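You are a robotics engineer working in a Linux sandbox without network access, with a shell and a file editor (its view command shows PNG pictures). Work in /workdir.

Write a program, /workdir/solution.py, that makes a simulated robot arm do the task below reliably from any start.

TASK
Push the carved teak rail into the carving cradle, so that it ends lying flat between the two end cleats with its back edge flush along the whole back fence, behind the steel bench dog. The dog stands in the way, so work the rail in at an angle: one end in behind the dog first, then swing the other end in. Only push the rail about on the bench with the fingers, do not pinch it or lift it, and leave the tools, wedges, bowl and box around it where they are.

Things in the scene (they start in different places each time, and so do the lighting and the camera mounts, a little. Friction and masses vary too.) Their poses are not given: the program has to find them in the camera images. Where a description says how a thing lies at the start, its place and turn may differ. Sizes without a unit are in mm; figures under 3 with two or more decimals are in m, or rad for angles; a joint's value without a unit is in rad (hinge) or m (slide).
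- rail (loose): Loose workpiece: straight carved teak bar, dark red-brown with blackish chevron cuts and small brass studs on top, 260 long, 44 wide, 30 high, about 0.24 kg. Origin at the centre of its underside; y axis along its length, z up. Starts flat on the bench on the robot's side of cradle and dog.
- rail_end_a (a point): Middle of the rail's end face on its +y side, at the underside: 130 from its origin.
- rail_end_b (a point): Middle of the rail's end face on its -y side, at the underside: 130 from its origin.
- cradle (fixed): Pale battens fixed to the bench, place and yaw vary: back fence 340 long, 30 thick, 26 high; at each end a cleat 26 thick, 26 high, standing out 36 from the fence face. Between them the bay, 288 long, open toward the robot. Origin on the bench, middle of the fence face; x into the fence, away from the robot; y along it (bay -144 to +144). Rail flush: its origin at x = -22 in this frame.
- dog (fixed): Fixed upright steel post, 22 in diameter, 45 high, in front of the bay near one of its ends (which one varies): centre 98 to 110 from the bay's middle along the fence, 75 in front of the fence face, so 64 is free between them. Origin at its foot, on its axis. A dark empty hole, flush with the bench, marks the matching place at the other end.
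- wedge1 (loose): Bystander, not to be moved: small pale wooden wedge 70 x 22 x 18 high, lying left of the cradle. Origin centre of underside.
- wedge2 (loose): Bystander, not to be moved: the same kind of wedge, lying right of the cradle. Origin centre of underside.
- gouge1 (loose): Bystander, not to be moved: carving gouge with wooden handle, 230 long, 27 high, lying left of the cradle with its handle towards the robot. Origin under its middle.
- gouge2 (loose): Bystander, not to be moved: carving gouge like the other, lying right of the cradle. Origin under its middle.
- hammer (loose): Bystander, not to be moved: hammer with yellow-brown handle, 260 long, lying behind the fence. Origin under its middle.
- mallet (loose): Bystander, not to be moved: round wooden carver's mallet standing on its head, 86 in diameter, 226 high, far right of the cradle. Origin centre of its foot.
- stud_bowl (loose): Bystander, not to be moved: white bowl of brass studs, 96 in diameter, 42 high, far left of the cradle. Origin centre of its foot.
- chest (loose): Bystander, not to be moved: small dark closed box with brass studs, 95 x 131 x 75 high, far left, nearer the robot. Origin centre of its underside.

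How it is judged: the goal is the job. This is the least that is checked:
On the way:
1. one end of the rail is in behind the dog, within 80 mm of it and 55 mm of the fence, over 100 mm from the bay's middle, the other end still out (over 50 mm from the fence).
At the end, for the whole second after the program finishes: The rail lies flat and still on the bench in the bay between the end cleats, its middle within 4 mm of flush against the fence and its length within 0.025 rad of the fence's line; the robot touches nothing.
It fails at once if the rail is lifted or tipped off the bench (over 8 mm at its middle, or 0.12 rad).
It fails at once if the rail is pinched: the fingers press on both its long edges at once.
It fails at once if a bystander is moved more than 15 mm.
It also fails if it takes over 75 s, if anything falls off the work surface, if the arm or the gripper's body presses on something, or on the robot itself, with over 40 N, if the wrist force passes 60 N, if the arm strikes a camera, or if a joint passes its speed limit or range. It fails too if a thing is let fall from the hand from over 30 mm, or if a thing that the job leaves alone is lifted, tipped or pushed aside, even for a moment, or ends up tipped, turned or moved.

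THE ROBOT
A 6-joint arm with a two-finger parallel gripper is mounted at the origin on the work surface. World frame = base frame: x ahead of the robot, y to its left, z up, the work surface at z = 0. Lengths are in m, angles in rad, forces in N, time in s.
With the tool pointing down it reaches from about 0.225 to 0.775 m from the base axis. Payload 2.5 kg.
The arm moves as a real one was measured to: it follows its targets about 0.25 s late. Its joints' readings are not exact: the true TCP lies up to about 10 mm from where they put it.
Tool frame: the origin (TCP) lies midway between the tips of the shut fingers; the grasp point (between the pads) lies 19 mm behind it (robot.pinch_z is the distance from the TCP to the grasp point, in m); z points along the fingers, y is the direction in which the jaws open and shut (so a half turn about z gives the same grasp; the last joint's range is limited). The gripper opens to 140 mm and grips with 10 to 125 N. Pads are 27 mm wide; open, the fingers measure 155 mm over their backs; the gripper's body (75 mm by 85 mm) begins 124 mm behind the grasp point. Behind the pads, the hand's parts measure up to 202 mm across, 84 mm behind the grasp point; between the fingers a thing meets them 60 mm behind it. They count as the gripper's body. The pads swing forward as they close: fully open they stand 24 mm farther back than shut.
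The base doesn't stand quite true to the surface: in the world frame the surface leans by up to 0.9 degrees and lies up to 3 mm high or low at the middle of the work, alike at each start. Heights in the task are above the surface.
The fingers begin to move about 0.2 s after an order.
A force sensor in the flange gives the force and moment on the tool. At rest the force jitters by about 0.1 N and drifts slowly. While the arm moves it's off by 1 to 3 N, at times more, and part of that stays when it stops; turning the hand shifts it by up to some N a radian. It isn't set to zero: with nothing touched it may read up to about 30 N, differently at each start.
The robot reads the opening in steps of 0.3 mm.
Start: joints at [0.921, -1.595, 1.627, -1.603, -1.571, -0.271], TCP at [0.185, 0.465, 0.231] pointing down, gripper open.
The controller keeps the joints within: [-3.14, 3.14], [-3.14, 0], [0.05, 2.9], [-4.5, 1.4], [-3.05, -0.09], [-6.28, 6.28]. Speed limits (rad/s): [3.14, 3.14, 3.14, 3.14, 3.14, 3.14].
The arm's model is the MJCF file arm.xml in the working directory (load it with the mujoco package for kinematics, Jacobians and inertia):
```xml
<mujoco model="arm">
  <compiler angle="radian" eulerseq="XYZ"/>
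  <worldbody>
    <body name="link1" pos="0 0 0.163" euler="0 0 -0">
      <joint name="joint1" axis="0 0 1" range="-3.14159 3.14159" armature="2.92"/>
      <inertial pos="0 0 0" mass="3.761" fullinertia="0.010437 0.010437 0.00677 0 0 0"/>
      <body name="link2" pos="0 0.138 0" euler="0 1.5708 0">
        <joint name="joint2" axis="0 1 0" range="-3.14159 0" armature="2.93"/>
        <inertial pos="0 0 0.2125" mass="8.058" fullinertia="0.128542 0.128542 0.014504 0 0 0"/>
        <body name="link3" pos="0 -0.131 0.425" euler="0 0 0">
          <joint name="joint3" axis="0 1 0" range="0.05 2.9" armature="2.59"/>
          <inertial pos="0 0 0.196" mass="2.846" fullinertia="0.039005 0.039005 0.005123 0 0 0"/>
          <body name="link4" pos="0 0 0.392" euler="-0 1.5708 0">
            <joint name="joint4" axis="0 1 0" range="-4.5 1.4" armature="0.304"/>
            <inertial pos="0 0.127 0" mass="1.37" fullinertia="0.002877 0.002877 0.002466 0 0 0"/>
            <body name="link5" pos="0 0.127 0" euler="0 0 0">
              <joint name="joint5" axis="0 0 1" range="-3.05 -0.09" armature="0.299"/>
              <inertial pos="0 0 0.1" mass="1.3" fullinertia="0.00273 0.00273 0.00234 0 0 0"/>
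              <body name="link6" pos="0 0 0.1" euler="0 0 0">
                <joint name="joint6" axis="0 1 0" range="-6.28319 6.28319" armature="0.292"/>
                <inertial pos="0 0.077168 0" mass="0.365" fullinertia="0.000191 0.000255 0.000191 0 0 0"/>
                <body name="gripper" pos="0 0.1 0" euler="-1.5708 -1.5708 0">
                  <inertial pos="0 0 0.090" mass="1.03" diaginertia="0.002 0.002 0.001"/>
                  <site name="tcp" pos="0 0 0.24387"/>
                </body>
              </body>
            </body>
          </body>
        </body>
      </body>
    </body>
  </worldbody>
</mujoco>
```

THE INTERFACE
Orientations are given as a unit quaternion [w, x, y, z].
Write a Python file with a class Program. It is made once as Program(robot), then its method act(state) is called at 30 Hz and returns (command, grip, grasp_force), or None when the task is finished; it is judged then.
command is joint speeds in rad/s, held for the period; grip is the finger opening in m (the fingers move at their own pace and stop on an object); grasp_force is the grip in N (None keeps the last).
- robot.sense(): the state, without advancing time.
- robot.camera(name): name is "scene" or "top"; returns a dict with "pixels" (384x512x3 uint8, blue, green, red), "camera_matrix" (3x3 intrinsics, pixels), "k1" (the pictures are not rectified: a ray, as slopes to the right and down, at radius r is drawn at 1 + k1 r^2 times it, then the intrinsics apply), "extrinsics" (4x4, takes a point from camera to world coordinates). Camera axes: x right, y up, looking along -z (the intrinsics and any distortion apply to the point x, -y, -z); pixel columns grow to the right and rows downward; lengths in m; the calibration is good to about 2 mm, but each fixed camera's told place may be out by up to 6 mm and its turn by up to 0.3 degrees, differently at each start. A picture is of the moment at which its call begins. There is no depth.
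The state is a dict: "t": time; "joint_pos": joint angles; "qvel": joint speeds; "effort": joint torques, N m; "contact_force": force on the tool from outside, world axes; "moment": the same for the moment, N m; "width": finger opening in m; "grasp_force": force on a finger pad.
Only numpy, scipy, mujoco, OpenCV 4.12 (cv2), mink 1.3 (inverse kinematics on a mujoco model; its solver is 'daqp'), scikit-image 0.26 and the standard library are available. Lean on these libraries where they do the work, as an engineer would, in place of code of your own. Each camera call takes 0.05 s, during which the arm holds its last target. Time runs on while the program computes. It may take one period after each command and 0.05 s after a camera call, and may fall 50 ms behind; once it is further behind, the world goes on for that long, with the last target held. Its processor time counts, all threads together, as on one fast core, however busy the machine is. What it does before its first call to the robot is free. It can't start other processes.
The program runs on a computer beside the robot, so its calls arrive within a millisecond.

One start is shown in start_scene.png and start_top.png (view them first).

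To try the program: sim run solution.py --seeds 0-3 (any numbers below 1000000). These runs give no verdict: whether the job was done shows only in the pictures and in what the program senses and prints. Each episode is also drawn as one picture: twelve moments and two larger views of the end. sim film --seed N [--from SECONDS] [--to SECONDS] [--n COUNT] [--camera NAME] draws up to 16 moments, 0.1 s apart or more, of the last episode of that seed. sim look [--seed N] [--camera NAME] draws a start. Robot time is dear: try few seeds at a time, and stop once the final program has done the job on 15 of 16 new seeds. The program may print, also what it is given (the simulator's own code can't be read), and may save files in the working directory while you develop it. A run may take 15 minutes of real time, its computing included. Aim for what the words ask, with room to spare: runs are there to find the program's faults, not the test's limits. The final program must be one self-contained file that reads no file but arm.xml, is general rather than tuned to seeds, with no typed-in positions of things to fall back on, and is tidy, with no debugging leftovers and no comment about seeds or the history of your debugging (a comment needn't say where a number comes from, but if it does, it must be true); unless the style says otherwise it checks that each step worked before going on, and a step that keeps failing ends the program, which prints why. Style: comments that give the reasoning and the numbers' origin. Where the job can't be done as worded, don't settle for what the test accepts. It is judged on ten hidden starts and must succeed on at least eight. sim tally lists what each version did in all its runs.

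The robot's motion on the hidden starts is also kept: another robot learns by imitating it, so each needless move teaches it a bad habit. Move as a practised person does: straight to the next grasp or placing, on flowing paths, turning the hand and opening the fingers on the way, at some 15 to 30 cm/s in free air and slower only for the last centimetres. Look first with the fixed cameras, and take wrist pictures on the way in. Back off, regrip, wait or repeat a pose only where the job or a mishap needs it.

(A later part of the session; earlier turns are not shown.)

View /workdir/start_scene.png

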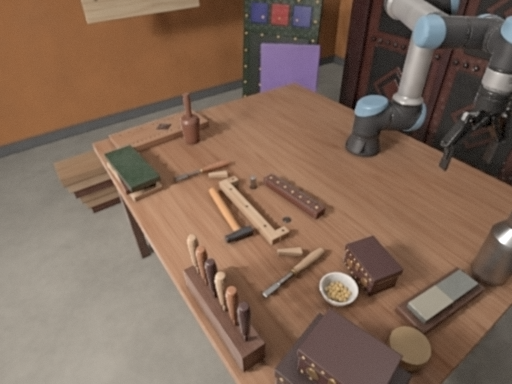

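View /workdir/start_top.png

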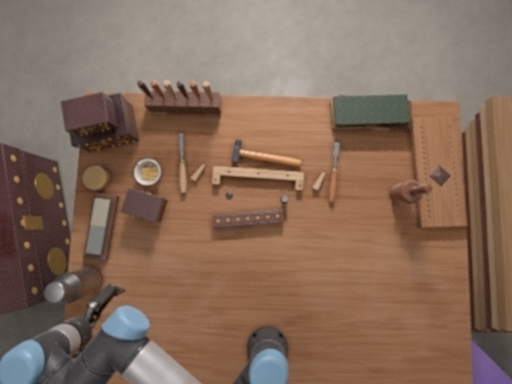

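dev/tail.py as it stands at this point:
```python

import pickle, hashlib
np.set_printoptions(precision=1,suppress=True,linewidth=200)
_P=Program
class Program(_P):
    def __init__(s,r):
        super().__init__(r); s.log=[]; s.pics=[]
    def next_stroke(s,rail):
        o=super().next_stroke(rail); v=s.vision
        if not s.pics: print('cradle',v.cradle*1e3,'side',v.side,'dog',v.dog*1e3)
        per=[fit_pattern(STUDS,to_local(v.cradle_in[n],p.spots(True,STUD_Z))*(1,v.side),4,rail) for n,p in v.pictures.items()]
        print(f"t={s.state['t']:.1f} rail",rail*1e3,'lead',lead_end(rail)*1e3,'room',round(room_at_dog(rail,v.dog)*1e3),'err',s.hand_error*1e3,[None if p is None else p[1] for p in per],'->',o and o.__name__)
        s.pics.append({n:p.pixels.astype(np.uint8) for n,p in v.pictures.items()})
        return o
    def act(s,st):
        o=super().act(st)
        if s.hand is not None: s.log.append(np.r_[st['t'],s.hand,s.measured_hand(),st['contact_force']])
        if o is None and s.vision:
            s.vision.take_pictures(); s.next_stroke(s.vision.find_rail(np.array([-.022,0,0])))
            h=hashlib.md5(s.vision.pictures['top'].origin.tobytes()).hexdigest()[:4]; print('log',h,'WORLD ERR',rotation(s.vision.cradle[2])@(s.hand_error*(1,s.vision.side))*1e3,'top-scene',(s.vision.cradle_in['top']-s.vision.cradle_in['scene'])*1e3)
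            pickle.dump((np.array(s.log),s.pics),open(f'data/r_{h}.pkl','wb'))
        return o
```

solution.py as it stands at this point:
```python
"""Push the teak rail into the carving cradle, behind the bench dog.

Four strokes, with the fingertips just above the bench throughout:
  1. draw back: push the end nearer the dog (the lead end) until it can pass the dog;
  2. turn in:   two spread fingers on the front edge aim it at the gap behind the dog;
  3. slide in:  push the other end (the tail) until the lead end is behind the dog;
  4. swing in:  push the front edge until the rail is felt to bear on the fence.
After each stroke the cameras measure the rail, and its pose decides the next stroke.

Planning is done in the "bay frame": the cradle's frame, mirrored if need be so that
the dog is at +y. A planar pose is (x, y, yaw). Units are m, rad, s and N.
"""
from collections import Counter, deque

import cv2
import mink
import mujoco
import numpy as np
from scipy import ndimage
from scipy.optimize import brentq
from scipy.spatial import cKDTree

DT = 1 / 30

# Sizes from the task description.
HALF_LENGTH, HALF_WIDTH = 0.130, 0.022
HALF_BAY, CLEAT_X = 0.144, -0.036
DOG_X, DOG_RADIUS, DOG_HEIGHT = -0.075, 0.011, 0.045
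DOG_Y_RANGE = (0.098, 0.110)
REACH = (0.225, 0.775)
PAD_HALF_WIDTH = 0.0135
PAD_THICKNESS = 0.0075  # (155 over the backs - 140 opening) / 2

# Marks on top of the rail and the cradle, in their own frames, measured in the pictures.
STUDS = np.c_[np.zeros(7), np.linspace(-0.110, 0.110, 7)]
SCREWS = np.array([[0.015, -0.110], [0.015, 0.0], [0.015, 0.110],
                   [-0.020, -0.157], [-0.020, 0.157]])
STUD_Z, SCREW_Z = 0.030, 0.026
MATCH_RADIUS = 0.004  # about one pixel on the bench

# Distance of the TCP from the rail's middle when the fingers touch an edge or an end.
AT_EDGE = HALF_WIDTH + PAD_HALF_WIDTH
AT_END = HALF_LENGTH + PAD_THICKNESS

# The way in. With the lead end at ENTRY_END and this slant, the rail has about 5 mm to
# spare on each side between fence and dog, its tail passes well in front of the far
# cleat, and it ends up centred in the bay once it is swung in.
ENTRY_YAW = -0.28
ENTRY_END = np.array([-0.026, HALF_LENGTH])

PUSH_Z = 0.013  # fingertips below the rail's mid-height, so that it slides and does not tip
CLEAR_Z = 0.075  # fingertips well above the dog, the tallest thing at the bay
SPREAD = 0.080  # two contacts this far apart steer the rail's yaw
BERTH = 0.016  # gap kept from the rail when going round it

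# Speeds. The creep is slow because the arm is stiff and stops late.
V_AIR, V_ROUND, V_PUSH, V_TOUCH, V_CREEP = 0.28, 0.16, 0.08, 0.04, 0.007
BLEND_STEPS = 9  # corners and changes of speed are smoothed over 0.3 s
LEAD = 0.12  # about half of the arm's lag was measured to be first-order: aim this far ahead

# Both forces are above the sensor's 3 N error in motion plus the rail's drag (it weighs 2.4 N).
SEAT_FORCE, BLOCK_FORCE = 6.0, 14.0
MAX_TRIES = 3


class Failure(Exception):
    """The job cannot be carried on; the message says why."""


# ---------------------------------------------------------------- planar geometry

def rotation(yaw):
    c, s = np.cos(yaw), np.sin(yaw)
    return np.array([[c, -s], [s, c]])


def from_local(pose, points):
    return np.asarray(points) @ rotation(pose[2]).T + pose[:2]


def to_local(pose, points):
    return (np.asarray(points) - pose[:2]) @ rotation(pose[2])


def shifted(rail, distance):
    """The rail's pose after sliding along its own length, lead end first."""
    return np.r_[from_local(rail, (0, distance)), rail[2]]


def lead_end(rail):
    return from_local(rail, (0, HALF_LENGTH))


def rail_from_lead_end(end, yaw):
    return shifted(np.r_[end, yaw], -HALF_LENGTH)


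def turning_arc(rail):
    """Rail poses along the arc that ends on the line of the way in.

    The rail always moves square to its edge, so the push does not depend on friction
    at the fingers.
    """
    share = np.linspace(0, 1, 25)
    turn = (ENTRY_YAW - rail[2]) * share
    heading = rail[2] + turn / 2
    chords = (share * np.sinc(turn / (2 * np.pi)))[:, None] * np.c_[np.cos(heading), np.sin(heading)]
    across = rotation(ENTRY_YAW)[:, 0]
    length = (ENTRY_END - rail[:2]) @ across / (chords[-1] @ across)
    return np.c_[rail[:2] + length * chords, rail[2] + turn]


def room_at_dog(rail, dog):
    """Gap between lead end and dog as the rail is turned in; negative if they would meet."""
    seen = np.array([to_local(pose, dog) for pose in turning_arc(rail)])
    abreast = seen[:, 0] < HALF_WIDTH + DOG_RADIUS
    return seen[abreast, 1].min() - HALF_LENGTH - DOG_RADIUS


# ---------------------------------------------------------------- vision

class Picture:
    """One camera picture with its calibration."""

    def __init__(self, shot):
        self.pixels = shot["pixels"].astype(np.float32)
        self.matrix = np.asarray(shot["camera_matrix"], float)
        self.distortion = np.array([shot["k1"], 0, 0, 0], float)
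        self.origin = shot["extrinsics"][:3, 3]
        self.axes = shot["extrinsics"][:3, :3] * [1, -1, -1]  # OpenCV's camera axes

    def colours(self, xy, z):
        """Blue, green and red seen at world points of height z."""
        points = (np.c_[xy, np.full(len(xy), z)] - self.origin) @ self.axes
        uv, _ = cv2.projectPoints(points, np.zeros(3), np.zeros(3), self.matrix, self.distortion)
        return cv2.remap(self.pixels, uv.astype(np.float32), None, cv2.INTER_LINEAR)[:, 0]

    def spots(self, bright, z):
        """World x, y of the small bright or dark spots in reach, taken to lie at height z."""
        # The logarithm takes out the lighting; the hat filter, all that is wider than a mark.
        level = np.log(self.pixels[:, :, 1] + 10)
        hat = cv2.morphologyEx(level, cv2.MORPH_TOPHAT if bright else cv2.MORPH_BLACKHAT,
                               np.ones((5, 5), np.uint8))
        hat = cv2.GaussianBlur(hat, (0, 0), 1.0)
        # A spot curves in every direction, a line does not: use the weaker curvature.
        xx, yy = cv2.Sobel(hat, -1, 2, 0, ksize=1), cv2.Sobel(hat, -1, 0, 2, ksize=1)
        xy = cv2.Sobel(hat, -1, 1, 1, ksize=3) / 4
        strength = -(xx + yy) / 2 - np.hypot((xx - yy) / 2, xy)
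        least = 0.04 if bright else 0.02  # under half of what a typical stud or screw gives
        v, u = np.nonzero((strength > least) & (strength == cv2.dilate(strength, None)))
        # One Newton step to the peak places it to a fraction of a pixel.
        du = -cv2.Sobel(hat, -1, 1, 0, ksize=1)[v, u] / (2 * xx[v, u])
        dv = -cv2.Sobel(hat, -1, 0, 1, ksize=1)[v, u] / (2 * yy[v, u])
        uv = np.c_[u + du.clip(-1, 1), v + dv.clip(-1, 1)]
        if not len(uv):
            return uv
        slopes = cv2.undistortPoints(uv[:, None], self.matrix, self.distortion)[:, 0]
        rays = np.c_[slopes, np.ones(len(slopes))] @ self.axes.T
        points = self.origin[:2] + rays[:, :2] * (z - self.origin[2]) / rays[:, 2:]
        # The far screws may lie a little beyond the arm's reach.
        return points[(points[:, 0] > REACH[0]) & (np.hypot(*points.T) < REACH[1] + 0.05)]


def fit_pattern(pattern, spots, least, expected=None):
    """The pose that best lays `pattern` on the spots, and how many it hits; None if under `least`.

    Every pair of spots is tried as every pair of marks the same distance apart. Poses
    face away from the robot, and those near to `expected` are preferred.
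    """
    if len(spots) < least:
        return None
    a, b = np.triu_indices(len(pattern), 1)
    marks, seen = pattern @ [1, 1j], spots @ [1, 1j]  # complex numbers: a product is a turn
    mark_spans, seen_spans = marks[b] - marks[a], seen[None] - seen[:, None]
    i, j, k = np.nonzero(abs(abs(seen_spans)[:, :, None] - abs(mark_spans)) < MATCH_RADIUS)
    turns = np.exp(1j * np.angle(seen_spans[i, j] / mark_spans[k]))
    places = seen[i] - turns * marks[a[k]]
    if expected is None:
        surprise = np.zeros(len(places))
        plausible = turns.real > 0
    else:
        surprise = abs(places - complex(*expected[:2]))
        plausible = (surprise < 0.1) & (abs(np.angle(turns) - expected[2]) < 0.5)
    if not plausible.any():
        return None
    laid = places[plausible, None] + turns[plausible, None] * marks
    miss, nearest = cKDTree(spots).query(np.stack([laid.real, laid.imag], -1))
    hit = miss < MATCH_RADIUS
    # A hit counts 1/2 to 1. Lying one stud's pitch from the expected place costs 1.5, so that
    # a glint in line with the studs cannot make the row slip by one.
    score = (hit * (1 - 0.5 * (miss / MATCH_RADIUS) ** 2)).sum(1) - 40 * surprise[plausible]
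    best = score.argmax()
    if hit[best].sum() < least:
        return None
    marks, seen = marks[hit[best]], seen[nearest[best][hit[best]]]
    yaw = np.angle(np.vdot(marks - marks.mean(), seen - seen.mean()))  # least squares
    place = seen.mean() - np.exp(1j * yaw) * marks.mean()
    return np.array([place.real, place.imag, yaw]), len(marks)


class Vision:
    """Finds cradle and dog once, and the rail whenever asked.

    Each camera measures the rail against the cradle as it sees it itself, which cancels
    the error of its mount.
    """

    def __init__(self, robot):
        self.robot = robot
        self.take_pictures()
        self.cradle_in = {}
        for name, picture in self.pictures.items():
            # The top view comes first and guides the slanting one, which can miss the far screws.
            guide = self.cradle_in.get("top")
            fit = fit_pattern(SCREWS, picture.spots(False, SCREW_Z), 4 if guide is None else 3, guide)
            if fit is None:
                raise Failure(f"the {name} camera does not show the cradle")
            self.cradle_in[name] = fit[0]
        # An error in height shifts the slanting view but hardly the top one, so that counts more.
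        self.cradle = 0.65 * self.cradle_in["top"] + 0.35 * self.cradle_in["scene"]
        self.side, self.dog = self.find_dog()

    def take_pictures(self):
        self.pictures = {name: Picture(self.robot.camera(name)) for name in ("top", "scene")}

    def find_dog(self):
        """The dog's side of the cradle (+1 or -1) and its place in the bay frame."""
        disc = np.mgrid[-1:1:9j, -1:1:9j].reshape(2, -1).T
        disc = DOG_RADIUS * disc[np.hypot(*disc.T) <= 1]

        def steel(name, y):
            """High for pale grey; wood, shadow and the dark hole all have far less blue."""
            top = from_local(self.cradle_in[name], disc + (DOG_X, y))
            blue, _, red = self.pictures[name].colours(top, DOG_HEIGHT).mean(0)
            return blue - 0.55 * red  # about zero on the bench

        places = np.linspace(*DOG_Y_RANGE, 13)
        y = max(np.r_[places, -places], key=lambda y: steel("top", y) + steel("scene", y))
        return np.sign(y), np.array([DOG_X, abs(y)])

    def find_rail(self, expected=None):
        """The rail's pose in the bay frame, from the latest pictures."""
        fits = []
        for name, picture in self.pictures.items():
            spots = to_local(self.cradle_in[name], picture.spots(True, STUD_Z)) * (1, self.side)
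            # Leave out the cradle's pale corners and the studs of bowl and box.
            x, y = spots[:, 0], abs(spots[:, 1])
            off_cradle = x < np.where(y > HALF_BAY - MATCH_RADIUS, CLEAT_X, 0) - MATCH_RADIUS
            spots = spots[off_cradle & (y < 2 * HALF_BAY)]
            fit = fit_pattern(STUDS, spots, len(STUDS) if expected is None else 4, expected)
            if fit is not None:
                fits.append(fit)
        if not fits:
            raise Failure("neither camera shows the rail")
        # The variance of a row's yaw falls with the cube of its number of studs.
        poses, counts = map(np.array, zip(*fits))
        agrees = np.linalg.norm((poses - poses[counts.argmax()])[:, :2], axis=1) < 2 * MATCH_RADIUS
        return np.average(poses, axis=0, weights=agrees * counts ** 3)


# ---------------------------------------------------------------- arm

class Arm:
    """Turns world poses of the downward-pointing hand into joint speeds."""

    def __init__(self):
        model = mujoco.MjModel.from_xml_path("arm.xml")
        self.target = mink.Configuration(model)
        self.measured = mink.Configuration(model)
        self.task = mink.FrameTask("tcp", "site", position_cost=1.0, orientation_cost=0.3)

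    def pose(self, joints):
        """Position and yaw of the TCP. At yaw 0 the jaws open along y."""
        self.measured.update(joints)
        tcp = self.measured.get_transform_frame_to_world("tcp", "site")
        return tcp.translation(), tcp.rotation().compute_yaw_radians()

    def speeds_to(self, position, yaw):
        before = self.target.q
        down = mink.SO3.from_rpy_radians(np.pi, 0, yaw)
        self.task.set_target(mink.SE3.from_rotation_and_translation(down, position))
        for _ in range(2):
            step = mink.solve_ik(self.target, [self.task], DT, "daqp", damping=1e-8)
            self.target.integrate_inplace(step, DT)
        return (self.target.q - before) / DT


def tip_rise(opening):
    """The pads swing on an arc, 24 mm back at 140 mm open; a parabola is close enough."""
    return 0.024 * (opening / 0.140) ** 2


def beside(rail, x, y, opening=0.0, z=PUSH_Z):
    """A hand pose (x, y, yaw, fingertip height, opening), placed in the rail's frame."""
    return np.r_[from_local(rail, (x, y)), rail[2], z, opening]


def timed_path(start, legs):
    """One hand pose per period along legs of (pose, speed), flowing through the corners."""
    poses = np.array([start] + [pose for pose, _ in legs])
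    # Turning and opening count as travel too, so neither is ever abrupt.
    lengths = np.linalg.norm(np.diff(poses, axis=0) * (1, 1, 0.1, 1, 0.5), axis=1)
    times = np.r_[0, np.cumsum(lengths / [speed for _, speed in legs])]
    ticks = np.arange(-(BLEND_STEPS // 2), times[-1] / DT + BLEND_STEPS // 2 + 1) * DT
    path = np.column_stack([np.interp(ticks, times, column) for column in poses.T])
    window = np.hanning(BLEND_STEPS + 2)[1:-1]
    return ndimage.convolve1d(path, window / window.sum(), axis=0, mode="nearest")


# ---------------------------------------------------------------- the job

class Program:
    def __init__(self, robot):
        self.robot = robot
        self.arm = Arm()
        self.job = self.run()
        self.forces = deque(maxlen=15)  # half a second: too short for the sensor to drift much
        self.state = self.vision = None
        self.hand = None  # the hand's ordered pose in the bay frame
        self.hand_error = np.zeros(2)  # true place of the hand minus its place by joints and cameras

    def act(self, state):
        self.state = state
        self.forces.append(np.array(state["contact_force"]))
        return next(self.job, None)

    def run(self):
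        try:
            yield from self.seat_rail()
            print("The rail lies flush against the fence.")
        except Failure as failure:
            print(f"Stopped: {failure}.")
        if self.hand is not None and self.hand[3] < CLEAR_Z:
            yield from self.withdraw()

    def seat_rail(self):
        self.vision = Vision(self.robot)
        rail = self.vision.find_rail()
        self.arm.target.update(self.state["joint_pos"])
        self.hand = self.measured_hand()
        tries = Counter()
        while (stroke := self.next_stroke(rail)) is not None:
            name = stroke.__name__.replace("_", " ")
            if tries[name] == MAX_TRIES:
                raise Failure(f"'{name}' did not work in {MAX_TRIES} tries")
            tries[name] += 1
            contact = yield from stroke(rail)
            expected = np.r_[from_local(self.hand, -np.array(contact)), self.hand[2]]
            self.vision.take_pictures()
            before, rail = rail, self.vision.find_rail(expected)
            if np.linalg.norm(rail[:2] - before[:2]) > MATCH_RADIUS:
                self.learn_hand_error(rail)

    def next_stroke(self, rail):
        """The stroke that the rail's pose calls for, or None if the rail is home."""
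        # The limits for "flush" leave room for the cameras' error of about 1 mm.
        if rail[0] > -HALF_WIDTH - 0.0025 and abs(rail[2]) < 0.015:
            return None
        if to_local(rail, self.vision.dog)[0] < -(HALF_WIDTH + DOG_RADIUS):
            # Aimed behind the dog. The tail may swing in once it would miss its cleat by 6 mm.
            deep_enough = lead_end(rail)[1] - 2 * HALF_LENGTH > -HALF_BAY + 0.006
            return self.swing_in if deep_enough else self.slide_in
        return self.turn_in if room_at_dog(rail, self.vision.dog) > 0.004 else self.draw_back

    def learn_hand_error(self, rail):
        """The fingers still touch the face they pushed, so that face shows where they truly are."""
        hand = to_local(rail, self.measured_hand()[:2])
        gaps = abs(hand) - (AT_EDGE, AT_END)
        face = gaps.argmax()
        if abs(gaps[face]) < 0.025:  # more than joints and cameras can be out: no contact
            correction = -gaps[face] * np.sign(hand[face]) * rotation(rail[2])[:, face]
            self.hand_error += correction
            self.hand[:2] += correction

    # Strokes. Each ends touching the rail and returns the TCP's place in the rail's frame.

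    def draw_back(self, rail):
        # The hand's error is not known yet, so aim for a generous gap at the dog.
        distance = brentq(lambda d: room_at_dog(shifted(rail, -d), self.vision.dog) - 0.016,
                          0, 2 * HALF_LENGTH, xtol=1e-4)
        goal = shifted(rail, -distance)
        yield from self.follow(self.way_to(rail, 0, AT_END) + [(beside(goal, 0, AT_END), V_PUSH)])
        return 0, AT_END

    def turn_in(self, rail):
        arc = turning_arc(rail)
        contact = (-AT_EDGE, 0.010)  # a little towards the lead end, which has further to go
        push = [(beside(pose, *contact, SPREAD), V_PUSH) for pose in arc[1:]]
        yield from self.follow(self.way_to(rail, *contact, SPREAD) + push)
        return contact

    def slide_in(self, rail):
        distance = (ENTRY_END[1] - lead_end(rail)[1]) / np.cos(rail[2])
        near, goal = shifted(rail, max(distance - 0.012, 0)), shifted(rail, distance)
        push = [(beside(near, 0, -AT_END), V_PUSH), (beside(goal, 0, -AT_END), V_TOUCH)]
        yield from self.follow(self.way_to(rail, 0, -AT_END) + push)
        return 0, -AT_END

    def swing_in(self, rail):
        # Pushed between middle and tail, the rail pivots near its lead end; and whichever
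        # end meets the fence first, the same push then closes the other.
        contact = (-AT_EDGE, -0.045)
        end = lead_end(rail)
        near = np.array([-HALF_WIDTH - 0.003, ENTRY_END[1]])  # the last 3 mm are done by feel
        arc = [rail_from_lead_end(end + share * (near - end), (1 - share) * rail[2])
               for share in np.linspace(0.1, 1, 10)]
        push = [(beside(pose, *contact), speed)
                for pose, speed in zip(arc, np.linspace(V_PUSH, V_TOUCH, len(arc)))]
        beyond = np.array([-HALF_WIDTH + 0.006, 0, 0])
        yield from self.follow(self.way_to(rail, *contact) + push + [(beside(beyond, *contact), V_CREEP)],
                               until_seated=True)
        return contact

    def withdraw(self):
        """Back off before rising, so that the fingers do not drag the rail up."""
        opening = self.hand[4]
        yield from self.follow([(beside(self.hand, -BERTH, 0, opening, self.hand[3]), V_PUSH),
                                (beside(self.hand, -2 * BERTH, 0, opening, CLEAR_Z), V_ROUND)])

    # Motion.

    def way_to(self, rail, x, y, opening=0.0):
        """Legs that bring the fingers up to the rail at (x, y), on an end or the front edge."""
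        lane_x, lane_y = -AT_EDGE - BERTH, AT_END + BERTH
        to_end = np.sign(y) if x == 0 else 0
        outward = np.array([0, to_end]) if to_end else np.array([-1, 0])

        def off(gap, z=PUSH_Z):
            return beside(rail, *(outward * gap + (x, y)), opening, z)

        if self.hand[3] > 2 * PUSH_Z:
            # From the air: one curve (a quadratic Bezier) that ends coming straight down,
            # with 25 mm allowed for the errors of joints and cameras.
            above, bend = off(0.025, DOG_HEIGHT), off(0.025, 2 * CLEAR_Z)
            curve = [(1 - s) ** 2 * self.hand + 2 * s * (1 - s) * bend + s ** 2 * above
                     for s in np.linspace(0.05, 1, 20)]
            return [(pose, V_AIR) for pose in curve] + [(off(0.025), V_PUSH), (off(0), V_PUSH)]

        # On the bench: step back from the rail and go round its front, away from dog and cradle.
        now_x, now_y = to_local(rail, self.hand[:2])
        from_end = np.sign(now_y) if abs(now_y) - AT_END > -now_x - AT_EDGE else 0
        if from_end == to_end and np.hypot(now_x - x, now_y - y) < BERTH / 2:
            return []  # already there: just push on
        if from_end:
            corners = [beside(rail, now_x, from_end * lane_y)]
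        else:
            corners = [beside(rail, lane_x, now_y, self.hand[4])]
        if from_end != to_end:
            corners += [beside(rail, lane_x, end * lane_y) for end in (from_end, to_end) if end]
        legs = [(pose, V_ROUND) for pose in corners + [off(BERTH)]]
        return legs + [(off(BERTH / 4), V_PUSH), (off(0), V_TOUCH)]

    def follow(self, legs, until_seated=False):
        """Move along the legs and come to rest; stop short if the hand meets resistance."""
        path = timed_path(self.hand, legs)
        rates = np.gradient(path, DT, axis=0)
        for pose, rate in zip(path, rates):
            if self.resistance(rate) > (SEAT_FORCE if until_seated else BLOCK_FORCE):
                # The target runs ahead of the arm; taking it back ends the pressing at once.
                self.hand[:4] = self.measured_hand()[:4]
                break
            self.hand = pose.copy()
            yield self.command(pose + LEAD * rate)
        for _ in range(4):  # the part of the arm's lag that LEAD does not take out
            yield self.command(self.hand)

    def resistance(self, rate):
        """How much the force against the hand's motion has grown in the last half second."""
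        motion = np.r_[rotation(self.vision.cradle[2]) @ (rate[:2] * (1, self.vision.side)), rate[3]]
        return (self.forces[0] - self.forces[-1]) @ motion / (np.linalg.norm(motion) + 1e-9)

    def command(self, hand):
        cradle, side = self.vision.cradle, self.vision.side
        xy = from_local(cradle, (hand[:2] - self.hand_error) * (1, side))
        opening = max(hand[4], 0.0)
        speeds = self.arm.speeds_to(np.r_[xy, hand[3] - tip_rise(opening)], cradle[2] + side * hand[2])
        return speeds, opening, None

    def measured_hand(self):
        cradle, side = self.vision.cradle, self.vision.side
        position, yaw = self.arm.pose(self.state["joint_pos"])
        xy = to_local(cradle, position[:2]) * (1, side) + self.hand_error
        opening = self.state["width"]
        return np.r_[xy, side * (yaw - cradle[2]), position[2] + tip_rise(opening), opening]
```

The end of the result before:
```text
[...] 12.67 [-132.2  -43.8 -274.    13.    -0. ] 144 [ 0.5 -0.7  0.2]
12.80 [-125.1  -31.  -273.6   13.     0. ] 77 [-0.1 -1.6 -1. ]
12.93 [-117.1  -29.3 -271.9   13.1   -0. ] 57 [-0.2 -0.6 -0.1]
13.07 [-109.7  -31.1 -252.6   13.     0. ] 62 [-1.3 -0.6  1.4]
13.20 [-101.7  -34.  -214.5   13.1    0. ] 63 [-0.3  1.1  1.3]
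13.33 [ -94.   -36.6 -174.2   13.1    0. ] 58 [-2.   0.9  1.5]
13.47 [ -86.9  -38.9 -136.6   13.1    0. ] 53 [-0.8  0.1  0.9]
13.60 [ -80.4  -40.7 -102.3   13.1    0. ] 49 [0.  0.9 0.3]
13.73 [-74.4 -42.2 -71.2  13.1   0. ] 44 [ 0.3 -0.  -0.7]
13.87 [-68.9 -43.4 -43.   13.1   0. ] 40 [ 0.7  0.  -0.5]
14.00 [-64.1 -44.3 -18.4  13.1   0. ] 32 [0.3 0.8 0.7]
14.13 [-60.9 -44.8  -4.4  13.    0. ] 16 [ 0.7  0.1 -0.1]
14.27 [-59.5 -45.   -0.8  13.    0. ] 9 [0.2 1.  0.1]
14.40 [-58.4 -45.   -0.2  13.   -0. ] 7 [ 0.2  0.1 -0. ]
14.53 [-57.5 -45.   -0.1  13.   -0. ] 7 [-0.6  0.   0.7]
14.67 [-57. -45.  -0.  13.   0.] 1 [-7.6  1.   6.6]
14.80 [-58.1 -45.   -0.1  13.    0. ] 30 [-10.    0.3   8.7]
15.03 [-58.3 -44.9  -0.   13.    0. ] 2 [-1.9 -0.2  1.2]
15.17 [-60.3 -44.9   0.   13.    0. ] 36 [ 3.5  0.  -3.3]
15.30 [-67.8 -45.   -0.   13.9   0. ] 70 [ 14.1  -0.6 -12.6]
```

```bash
cd /workdir; python - <<'E'
s=open('solution.py').read()
def rep(a,b):
    global s
    assert s.count(a)==1,a
    s=s.replace(a,b)
def between(a,b,new):
    global s
    i=s.index(a);j=s.index(b,i);s=s[:i]+new+s[j:]
between("# The way in.","ENTRY_YAW =",'''# The fingers were measured to touch the rail about this far (world x, y) from where joints
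# and cameras put them. The rest of the error differs at each start and is learnt by pushing.
HAND_BIAS = np.array([-0.001, 0.007])

# The way in. With the lead end at ENTRY_END and this slant, the rail clears the dog by 7 mm
# or more and the fence, which would only guide it, by 3 mm. Its tail passes well in front
# of the far cleat, and it ends up centred in the bay once it is swung in.
''')
rep("[-0.026, HALF_LENGTH]","[-0.024, HALF_LENGTH]")
rep("return tcp.translation(), ","return tcp.translation() + np.r_[HAND_BIAS, 0], ")
rep('''        self.task.set_target(mink.SE3.from_rotation_and_translation(down, position))
''','''        position = position - np.r_[HAND_BIAS, 0]
        self.task.set_target(mink.SE3.from_rotation_and_translation(down, position))
''')
rep('''by joints and cameras

''','''by joints and cameras
        self.end_touched = False  # until then, hand_error is unknown along the rail

''')
between("            contact = yield from stroke(rail)","    def withdraw",'''            rail = yield from self.push(rail, *stroke(rail))

    def next_stroke(self, rail):
        """The stroke that the rail's pose calls for, or None if the rail is home."""
        # The limits for "flush" leave room for the cameras' error of about 1 mm.
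        if rail[0] > -HALF_WIDTH - 0.002 and abs(rail[2]) < 0.017:
            return None
        dog_x, dog_y = to_local(rail, self.vision.dog)
        behind_dog = dog_x < 0 and dog_y < HALF_LENGTH
        aimed_past_dog = dog_x < -(HALF_WIDTH + DOG_RADIUS + 0.001)
        if behind_dog or aimed_past_dog:
            # The tail may swing in once it would miss its cleat by 6 mm.
            deep_enough = lead_end(rail)[1] - 2 * HALF_LENGTH > -HALF_BAY + 0.006
            return self.swing_in if deep_enough else self.slide_in
        return self.turn_in if room_at_dog(rail, self.vision.dog) > 0.005 else self.draw_back

    def push(self, rail, contact, opening, course):
        """Carry out a stroke and return the rail's new pose, as the cameras see it."""
        approach = self.way_to(rail, *contact, opening)
        steps_to_rail = len(timed_path(self.hand, approach)) - BLEND_STEPS
        legs = [(beside(pose, *contact, opening), speed) for pose, speed in course]
        steps = yield from self.follow(approach + legs)
        self.vision.take_pictures()
        if steps < steps_to_rail:  # stopped on the way, so the rail should be where it was
            return self.vision.find_rail(rail)
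        found = self.vision.find_rail(np.r_[from_local(self.hand, -np.array(contact)), self.hand[2]])
        self.learn_hand_error(found, moved=np.linalg.norm(found[:2] - rail[:2]) > MATCH_RADIUS)
        return found

    def learn_hand_error(self, rail, moved):
        """The face that was pushed shows where the fingers truly are.

        If the rail moved they are touching it; in any case they cannot be inside it.
        """
        hand = to_local(rail, self.measured_hand()[:2])
        gaps = abs(hand) - (AT_EDGE, AT_END)
        face = gaps.argmax()
        if -MAX_HAND_ERROR < gaps[face] < (MAX_HAND_ERROR if moved else 0):
            correction = -gaps[face] * np.sign(hand[face]) * rotation(rail[2])[:, face]
            self.hand_error += correction
            self.hand[:2] += correction
            self.end_touched |= moved and face == 1

    # Strokes. Each gives the TCP's place in the rail's frame, the fingers' opening, and the
    # rail's course as a list of (pose, speed).

    def draw_back(self, rail):
        # The hand's error is not known yet, so aim for a generous gap at the dog.
        distance = brentq(lambda d: room_at_dog(shifted(rail, -d), self.vision.dog) - 0.016,
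                          0, 2 * HALF_LENGTH, xtol=1e-4)
        return (0, AT_END), 0.0, [(shifted(rail, -distance), V_PUSH)]

    def turn_in(self, rail):
        # Push a little towards the lead end, which has further to go.
        return (-AT_EDGE, 0.010), SPREAD, [(pose, V_PUSH) for pose in turning_arc(rail)[1:]]

    def slide_in(self, rail):
        distance = (ENTRY_END[1] - lead_end(rail)[1]) / np.cos(rail[2])
        course = [(shifted(rail, max(distance - 0.012, distance / 2)), V_PUSH)]
        # The cleat is only 9 mm past the goal: go all the way only if the hand's error is known.
        if self.end_touched:
            course.append((shifted(rail, distance), V_TOUCH))
        return (0, -AT_END), 0.0, course

    def swing_in(self, rail):
        # Pushed between middle and tail, the rail pivots near its lead end; and whichever
        # end meets the fence first, the same push then closes the other.
        end = lead_end(rail)
        near = np.array([-HALF_WIDTH - 0.003, ENTRY_END[1]])
        course = [(rail_from_lead_end(end + share * (near - end), (1 - share) * rail[2]),
                   V_PUSH + share * (V_TOUCH - V_PUSH)) for share in np.linspace(0.1, 1, 10)]
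        # The last 3 mm go by feel: creep towards a place beyond the fence until it resists.
        course.append((np.array([-HALF_WIDTH + 0.006, 0, 0]), V_CREEP))
        return (-AT_EDGE, -0.045), 0.0, course

''')
rep("HAND_BIAS = np.array([-0.001, 0.007])\n","HAND_BIAS = np.array([-0.001, 0.007])\nMAX_HAND_ERROR = 0.025  # the stated errors of joints and cameras, added up\n")
rep("# with 25 mm allowed for the errors of joints and cameras.","# far enough out to miss the rail whatever the hand's error.")
rep("off(0.025, DOG_HEIGHT), off(0.025, 2 * CLEAR_Z)","off(MAX_HAND_ERROR, DOG_HEIGHT), off(MAX_HAND_ERROR, 2 * CLEAR_Z)")
rep('''            return [(pose, V_AIR) for pose in curve] + [(off(0.025), V_PUSH), (off(0), V_PUSH)]
''','''            legs = [(pose, V_AIR) for pose in curve]
            return legs + [(off(MAX_HAND_ERROR), V_PUSH), (off(0), V_PUSH)]
''')
between("    def follow","    def resistance",'''    def follow(self, legs):
        """Move along the legs to rest, stopping short at resistance. Returns the steps made."""
        path = timed_path(self.hand, legs)
        rates = np.gradient(path, DT, axis=0)
        for steps, (pose, rate) in enumerate(zip(path, rates)):
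            near_fence = pose[0] > -HALF_WIDTH - AT_EDGE - 0.008
            if self.resistance(rate) > (SEAT_FORCE if near_fence else BLOCK_FORCE):
                # The target runs ahead of the arm; taking it back ends the pressing at once.
                self.hand[:4] = self.measured_hand()[:4]
                break
            self.hand = pose.copy()
            yield self.command(pose + LEAD * rate)
        for _ in range(4):  # the part of the arm's lag that LEAD does not take out
            yield self.command(self.hand)
        return steps

''')
# The press's force dying away must not be read as resistance to the withdrawal.
rep("    def follow(self, legs):","    def follow(self, legs, guarded=True):")
rep("            if self.resistance(rate) >","            if guarded and self.resistance(rate) >")
between("        opening = self.hand[4]\n        yield from","    # Motion.",'''        opening = self.hand[4]
        legs = [(beside(self.hand, -BERTH, 0, opening, self.hand[3]), V_PUSH),
                (beside(self.hand, -2 * BERTH, 0, opening, CLEAR_Z), V_ROUND)]
        # Unguarded: the force of the last push dying away would read as resistance.
        yield from self.follow(legs, guarded=False)

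''')
open('solution.py','w').write(s)
t=open('dev/tail.py').read()
t=t.replace("print('log',h,","print('log',h,'hand',s.measured_hand()*1e3,")
t=t.replace("(np.array(s.log),s.pics)","(np.array(s.log),dict(pics=s.pics,side=s.vision.side,cr=s.vision.cradle_in,cal={n:(p.origin,p.axes,p.matrix,p.distortion) for n,p in s.vision.pictures.items()}))")
open('dev/tail.py','w').write(t)
E
cat solution.py dev/tail.py > dev/dbg.py; sim run dev/dbg.py --seeds 6,8,9,10,11,12
```

```text
seed 6: ran (15.87 s)
  peaks (forces smoothed over 0.04 s; joint_speed as a share of its limit): {'wrist_N': 16.36, 'joint_speed': 0.19}
  printed:
    cradle [637.9 -10.4 -26.1] side 1.0 dog [-75. 107.]
    t=0.0 rail [-147.8  -28.2  117.2] lead [-163.   100.9] room -6 err [0. 0.] [7, 7] -> draw_back
    t=3.4 rail [-143.9  -51.2  122.2] lead [-159.7   77.8] room 17 err [ 0.2 -1.6] [5, 7] -> turn_in
    t=6.6 rail [ -75.1  -56.4 -270. ] lead [-40.4  68.9] room 16 err [ 2.7 -2.3] [4, 7] -> slide_in
    t=9.8 rail [ -59.6    6.5 -264.6] lead [-25.6 132. ] room -49 err [ 3.1 -0.8] [6, 7] -> swing_in
    t=13.3 rail [-21.9   0.7   1.3] lead [-22.  130.7] room -48 err [ 2.6 -0.8] [4, 7] -> None
    The rail lies flush against the fence.
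    t=14.5 rail [-22.    0.6  -0. ] lead [-22.  130.6] room -48 err [ 2.6 -0.8] [4, 7] -> None
    log a816 hand [-89.  -45.1  -0.   74.6   0. ] WORLD ERR [ 2.5 -0.8] top-scene [-6.3 -0.5  0.2]
seed 8: ran (17.2 s)
  peaks (forces smoothed over 0.04 s; joint_speed as a share of its limit): {'wrist_N': 14.22, 'joint_speed': 0.23}
  printed:
    cradle [636.3  58.5  64.4] side -1.0 dog [-75. 107.]
    t=0.0 rail [-159.    18.8 -114. ] lead [-144.2  148. ] room -41 err [0. 0.] [7, 7] -> draw_back
    t=4.6 rail [-165.2  -35.5 -112.9] lead [-150.6   93.7] room 13 err [0.3 2.3] [6, 7] -> turn_in
    t=8.0 rail [ -74.5  -53.9 -271.1] lead [-39.7  71.4] room 13 err [2.7 1.6] [4, 7] -> slide_in
    t=11.2 rail [ -58.4    5.  -269.2] lead [-23.8 130.4] room -48 err [2.8 2. ] [6, 7] -> swing_in
    t=14.6 rail [-22.    0.6  -0.3] lead [-21.9 130.6] room -48 err [1.8 2. ] [4, 7] -> None
    The rail lies flush against the fence.
    t=15.8 rail [-21.8   0.7   2.1] lead [-22.1 130.7] room -48 err [1.8 2. ] [4, 7] -> None
    log ada5 hand [-89.2 -45.   -0.1  74.6   0. ] WORLD ERR [ 1.9 -1.9] top-scene [-2.7 -1.2 -0.1]
seed 9: ran (17.2 s)
  peaks (forces smoothed over 0.04 s; joint_speed as a share of its limit): {'wrist_N': 17.74, 'joint_speed': 0.27}
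  printed:
    cradle [ 597.9 -118.5  -32. ] side -1.0 dog [-75. 103.]
    t=0.0 rail [-156.2  -23.5   33.7] lead [-160.6  106.5] room -10 err [0. 0.] [7, 7] -> draw_back
    t=4.5 rail [-156.4  -54.    30.3] lead [-160.3   75.9] room 20 err [ 0.1 -4.6] [6, 7] -> turn_in
    t=7.8 rail [ -73.   -64.6 -276. ] lead [-37.5  60.5] room 20 err [ 7.  -6.5] [4, 7] -> slide_in
    t=11.1 rail [ -54.     6.5 -261.1] lead [-20.4 132. ] room -54 err [ 7.4 -5. ] [5, 7] -> swing_in
    t=14.6 rail [-21.4   1.3   1.3] lead [-21.5 131.3] room -53 err [ 6.2 -5. ] [4, 7] -> None
    The rail lies flush against the fence.
    t=15.8 rail [-21.5   1.3   1.8] lead [-21.8 131.3] room -53 err [ 6.2 -5. ] [None, 7] -> None
    log 2209 hand [-88.5 -44.9   0.   74.6   0. ] WORLD ERR [6.3 4.8] top-scene [ 7.4 -4.2 -8.8]
seed 10: ran (16.9 s)
  peaks (forces smoothed over 0.04 s; joint_speed as a share of its limit): {'wrist_N': 15.34, 'joint_speed': 0.24}
  printed:
    cradle [614.   30.4 -88.4] side -1.0 dog [-75. 104.]
    t=0.0 rail [-157.    -5.  -118.9] lead [-141.6  124.1] room -21 err [0. 0.] [7, 7] -> draw_back
    t=4.3 rail [-161.7  -43.6 -117.3] lead [-146.5   85.5] room 18 err [-0.3 -2.3] [5, 7] -> turn_in
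    t=7.5 rail [ -77.4  -60.6 -276. ] lead [-41.9  64.5] room 18 err [ 1.4 -2.8] [4, 7] -> slide_in
    t=10.8 rail [ -58.2    5.5 -274.7] lead [-23.  130.6] room -51 err [ 1.6 -1.9] [6, 7] -> swing_in
    t=14.3 rail [-21.6   0.4  -1.3] lead [-21.4 130.4] room -51 err [ 0.5 -1.9] [4, 7] -> None
    The rail lies flush against the fence.
    t=15.5 rail [-21.6   0.5  -0.6] lead [-21.5 130.5] room -51 err [ 0.5 -1.9] [4, 7] -> None
    log b04c hand [-88.9 -45.   -0.1  74.6   0. ] WORLD ERR [0.7 1.8] top-scene [-1.1 -5.  -5.3]
seed 11: ran (17.0 s)
  peaks (forces smoothed over 0.04 s; joint_speed as a share of its limit): {'wrist_N': 14.85, 'joint_speed': 0.24}
  printed:
    cradle [ 621.9   44.3 -110. ] side -1.0 dog [-75.  98.]
    t=0.0 rail [-154.3  -10.1  131.9] lead [-171.4  118.8] room -33 err [0. 0.] [7, 7] -> draw_back
    t=4.3 rail [-149.5  -55.9  129.7] lead [-166.3   73. ] room 13 err [-0.4  2.9] [5, 7] -> turn_in
    t=7.6 rail [ -83.7  -62.7 -278.6] lead [-47.9  62.3] room 16 err [-4.   3.9] [4, 7] -> slide_in
    t=10.9 rail [ -63.6    3.1 -282.9] lead [-27.3 127.9] room -53 err [-4.4  2.5] [6, 7] -> swing_in
    t=14.4 rail [-21.8  -0.3   1.9] lead [-22.  129.7] room -56 err [-5.   2.5] [4, 7] -> None
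    The rail lies flush against the fence.
    t=15.6 rail [-21.7  -0.2   3. ] lead [-22.1 129.8] room -56 err [-5.   2.5] [4, 7] -> None
    log 0d2c hand [-89.  -45.   -0.   74.6   0. ] WORLD ERR [-5.2 -1.9] top-scene [-4.8  3.3 -2.1]
seed 12: ran (17.37 s)
  peaks (forces smoothed over 0.04 s; joint_speed as a share of its limit): {'wrist_N': 15.59, 'joint_speed': 0.23}
  printed:
    cradle [631.5 101.7 -78.6] side -1.0 dog [-75.  99.]
    t=0.0 rail [-152.8   23.8   30.1] lead [-156.7  153.8] room -62 err [0. 0.] [7, 7] -> draw_back
    t=4.7 rail [-150.8  -57.3   29.7] lead [-154.6   72.7] room 19 err [ 0.1 -3.5] [5, 7] -> turn_in
    t=7.8 rail [ -79.5  -66.6 -271.2] lead [-44.6  58.7] room 19 err [ 1.3 -3.9] [None, 7] -> slide_in
    t=11.2 rail [ -59.7    5.7 -267.2] lead [-25.3 131.1] room -56 err [ 1.7 -2.7] [6, 7] -> swing_in
    t=14.8 rail [-21.    0.6   3.1] lead [-21.4 130.6] room -56 err [ 1.1 -2.7] [4, 7] -> None
    The rail lies flush against the fence.
    t=16.0 rail [-21.3   0.8   1. ] lead [-21.4 130.8] room -56 err [ 1.1 -2.7] [5, 7] -> None
    log 70d8 hand [-88.1 -45.1  -0.2  74.6   0. ] WORLD ERR [1.3 2.6] top-scene [-0.8  1.5 -1.1]
seed 6 drawn, picture: /workdir/pics/film_26_6.png
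seed 8 drawn, picture: /workdir/pics/film_26_8.png
seed 9 drawn, picture: /workdir/pics/film_26_9.png
seed 10 drawn, picture: /workdir/pics/film_26_10.png
seed 11 drawn, picture: /workdir/pics/film_26_11.png
seed 12 drawn, picture: /workdir/pics/film_26_12.png
6 run
```

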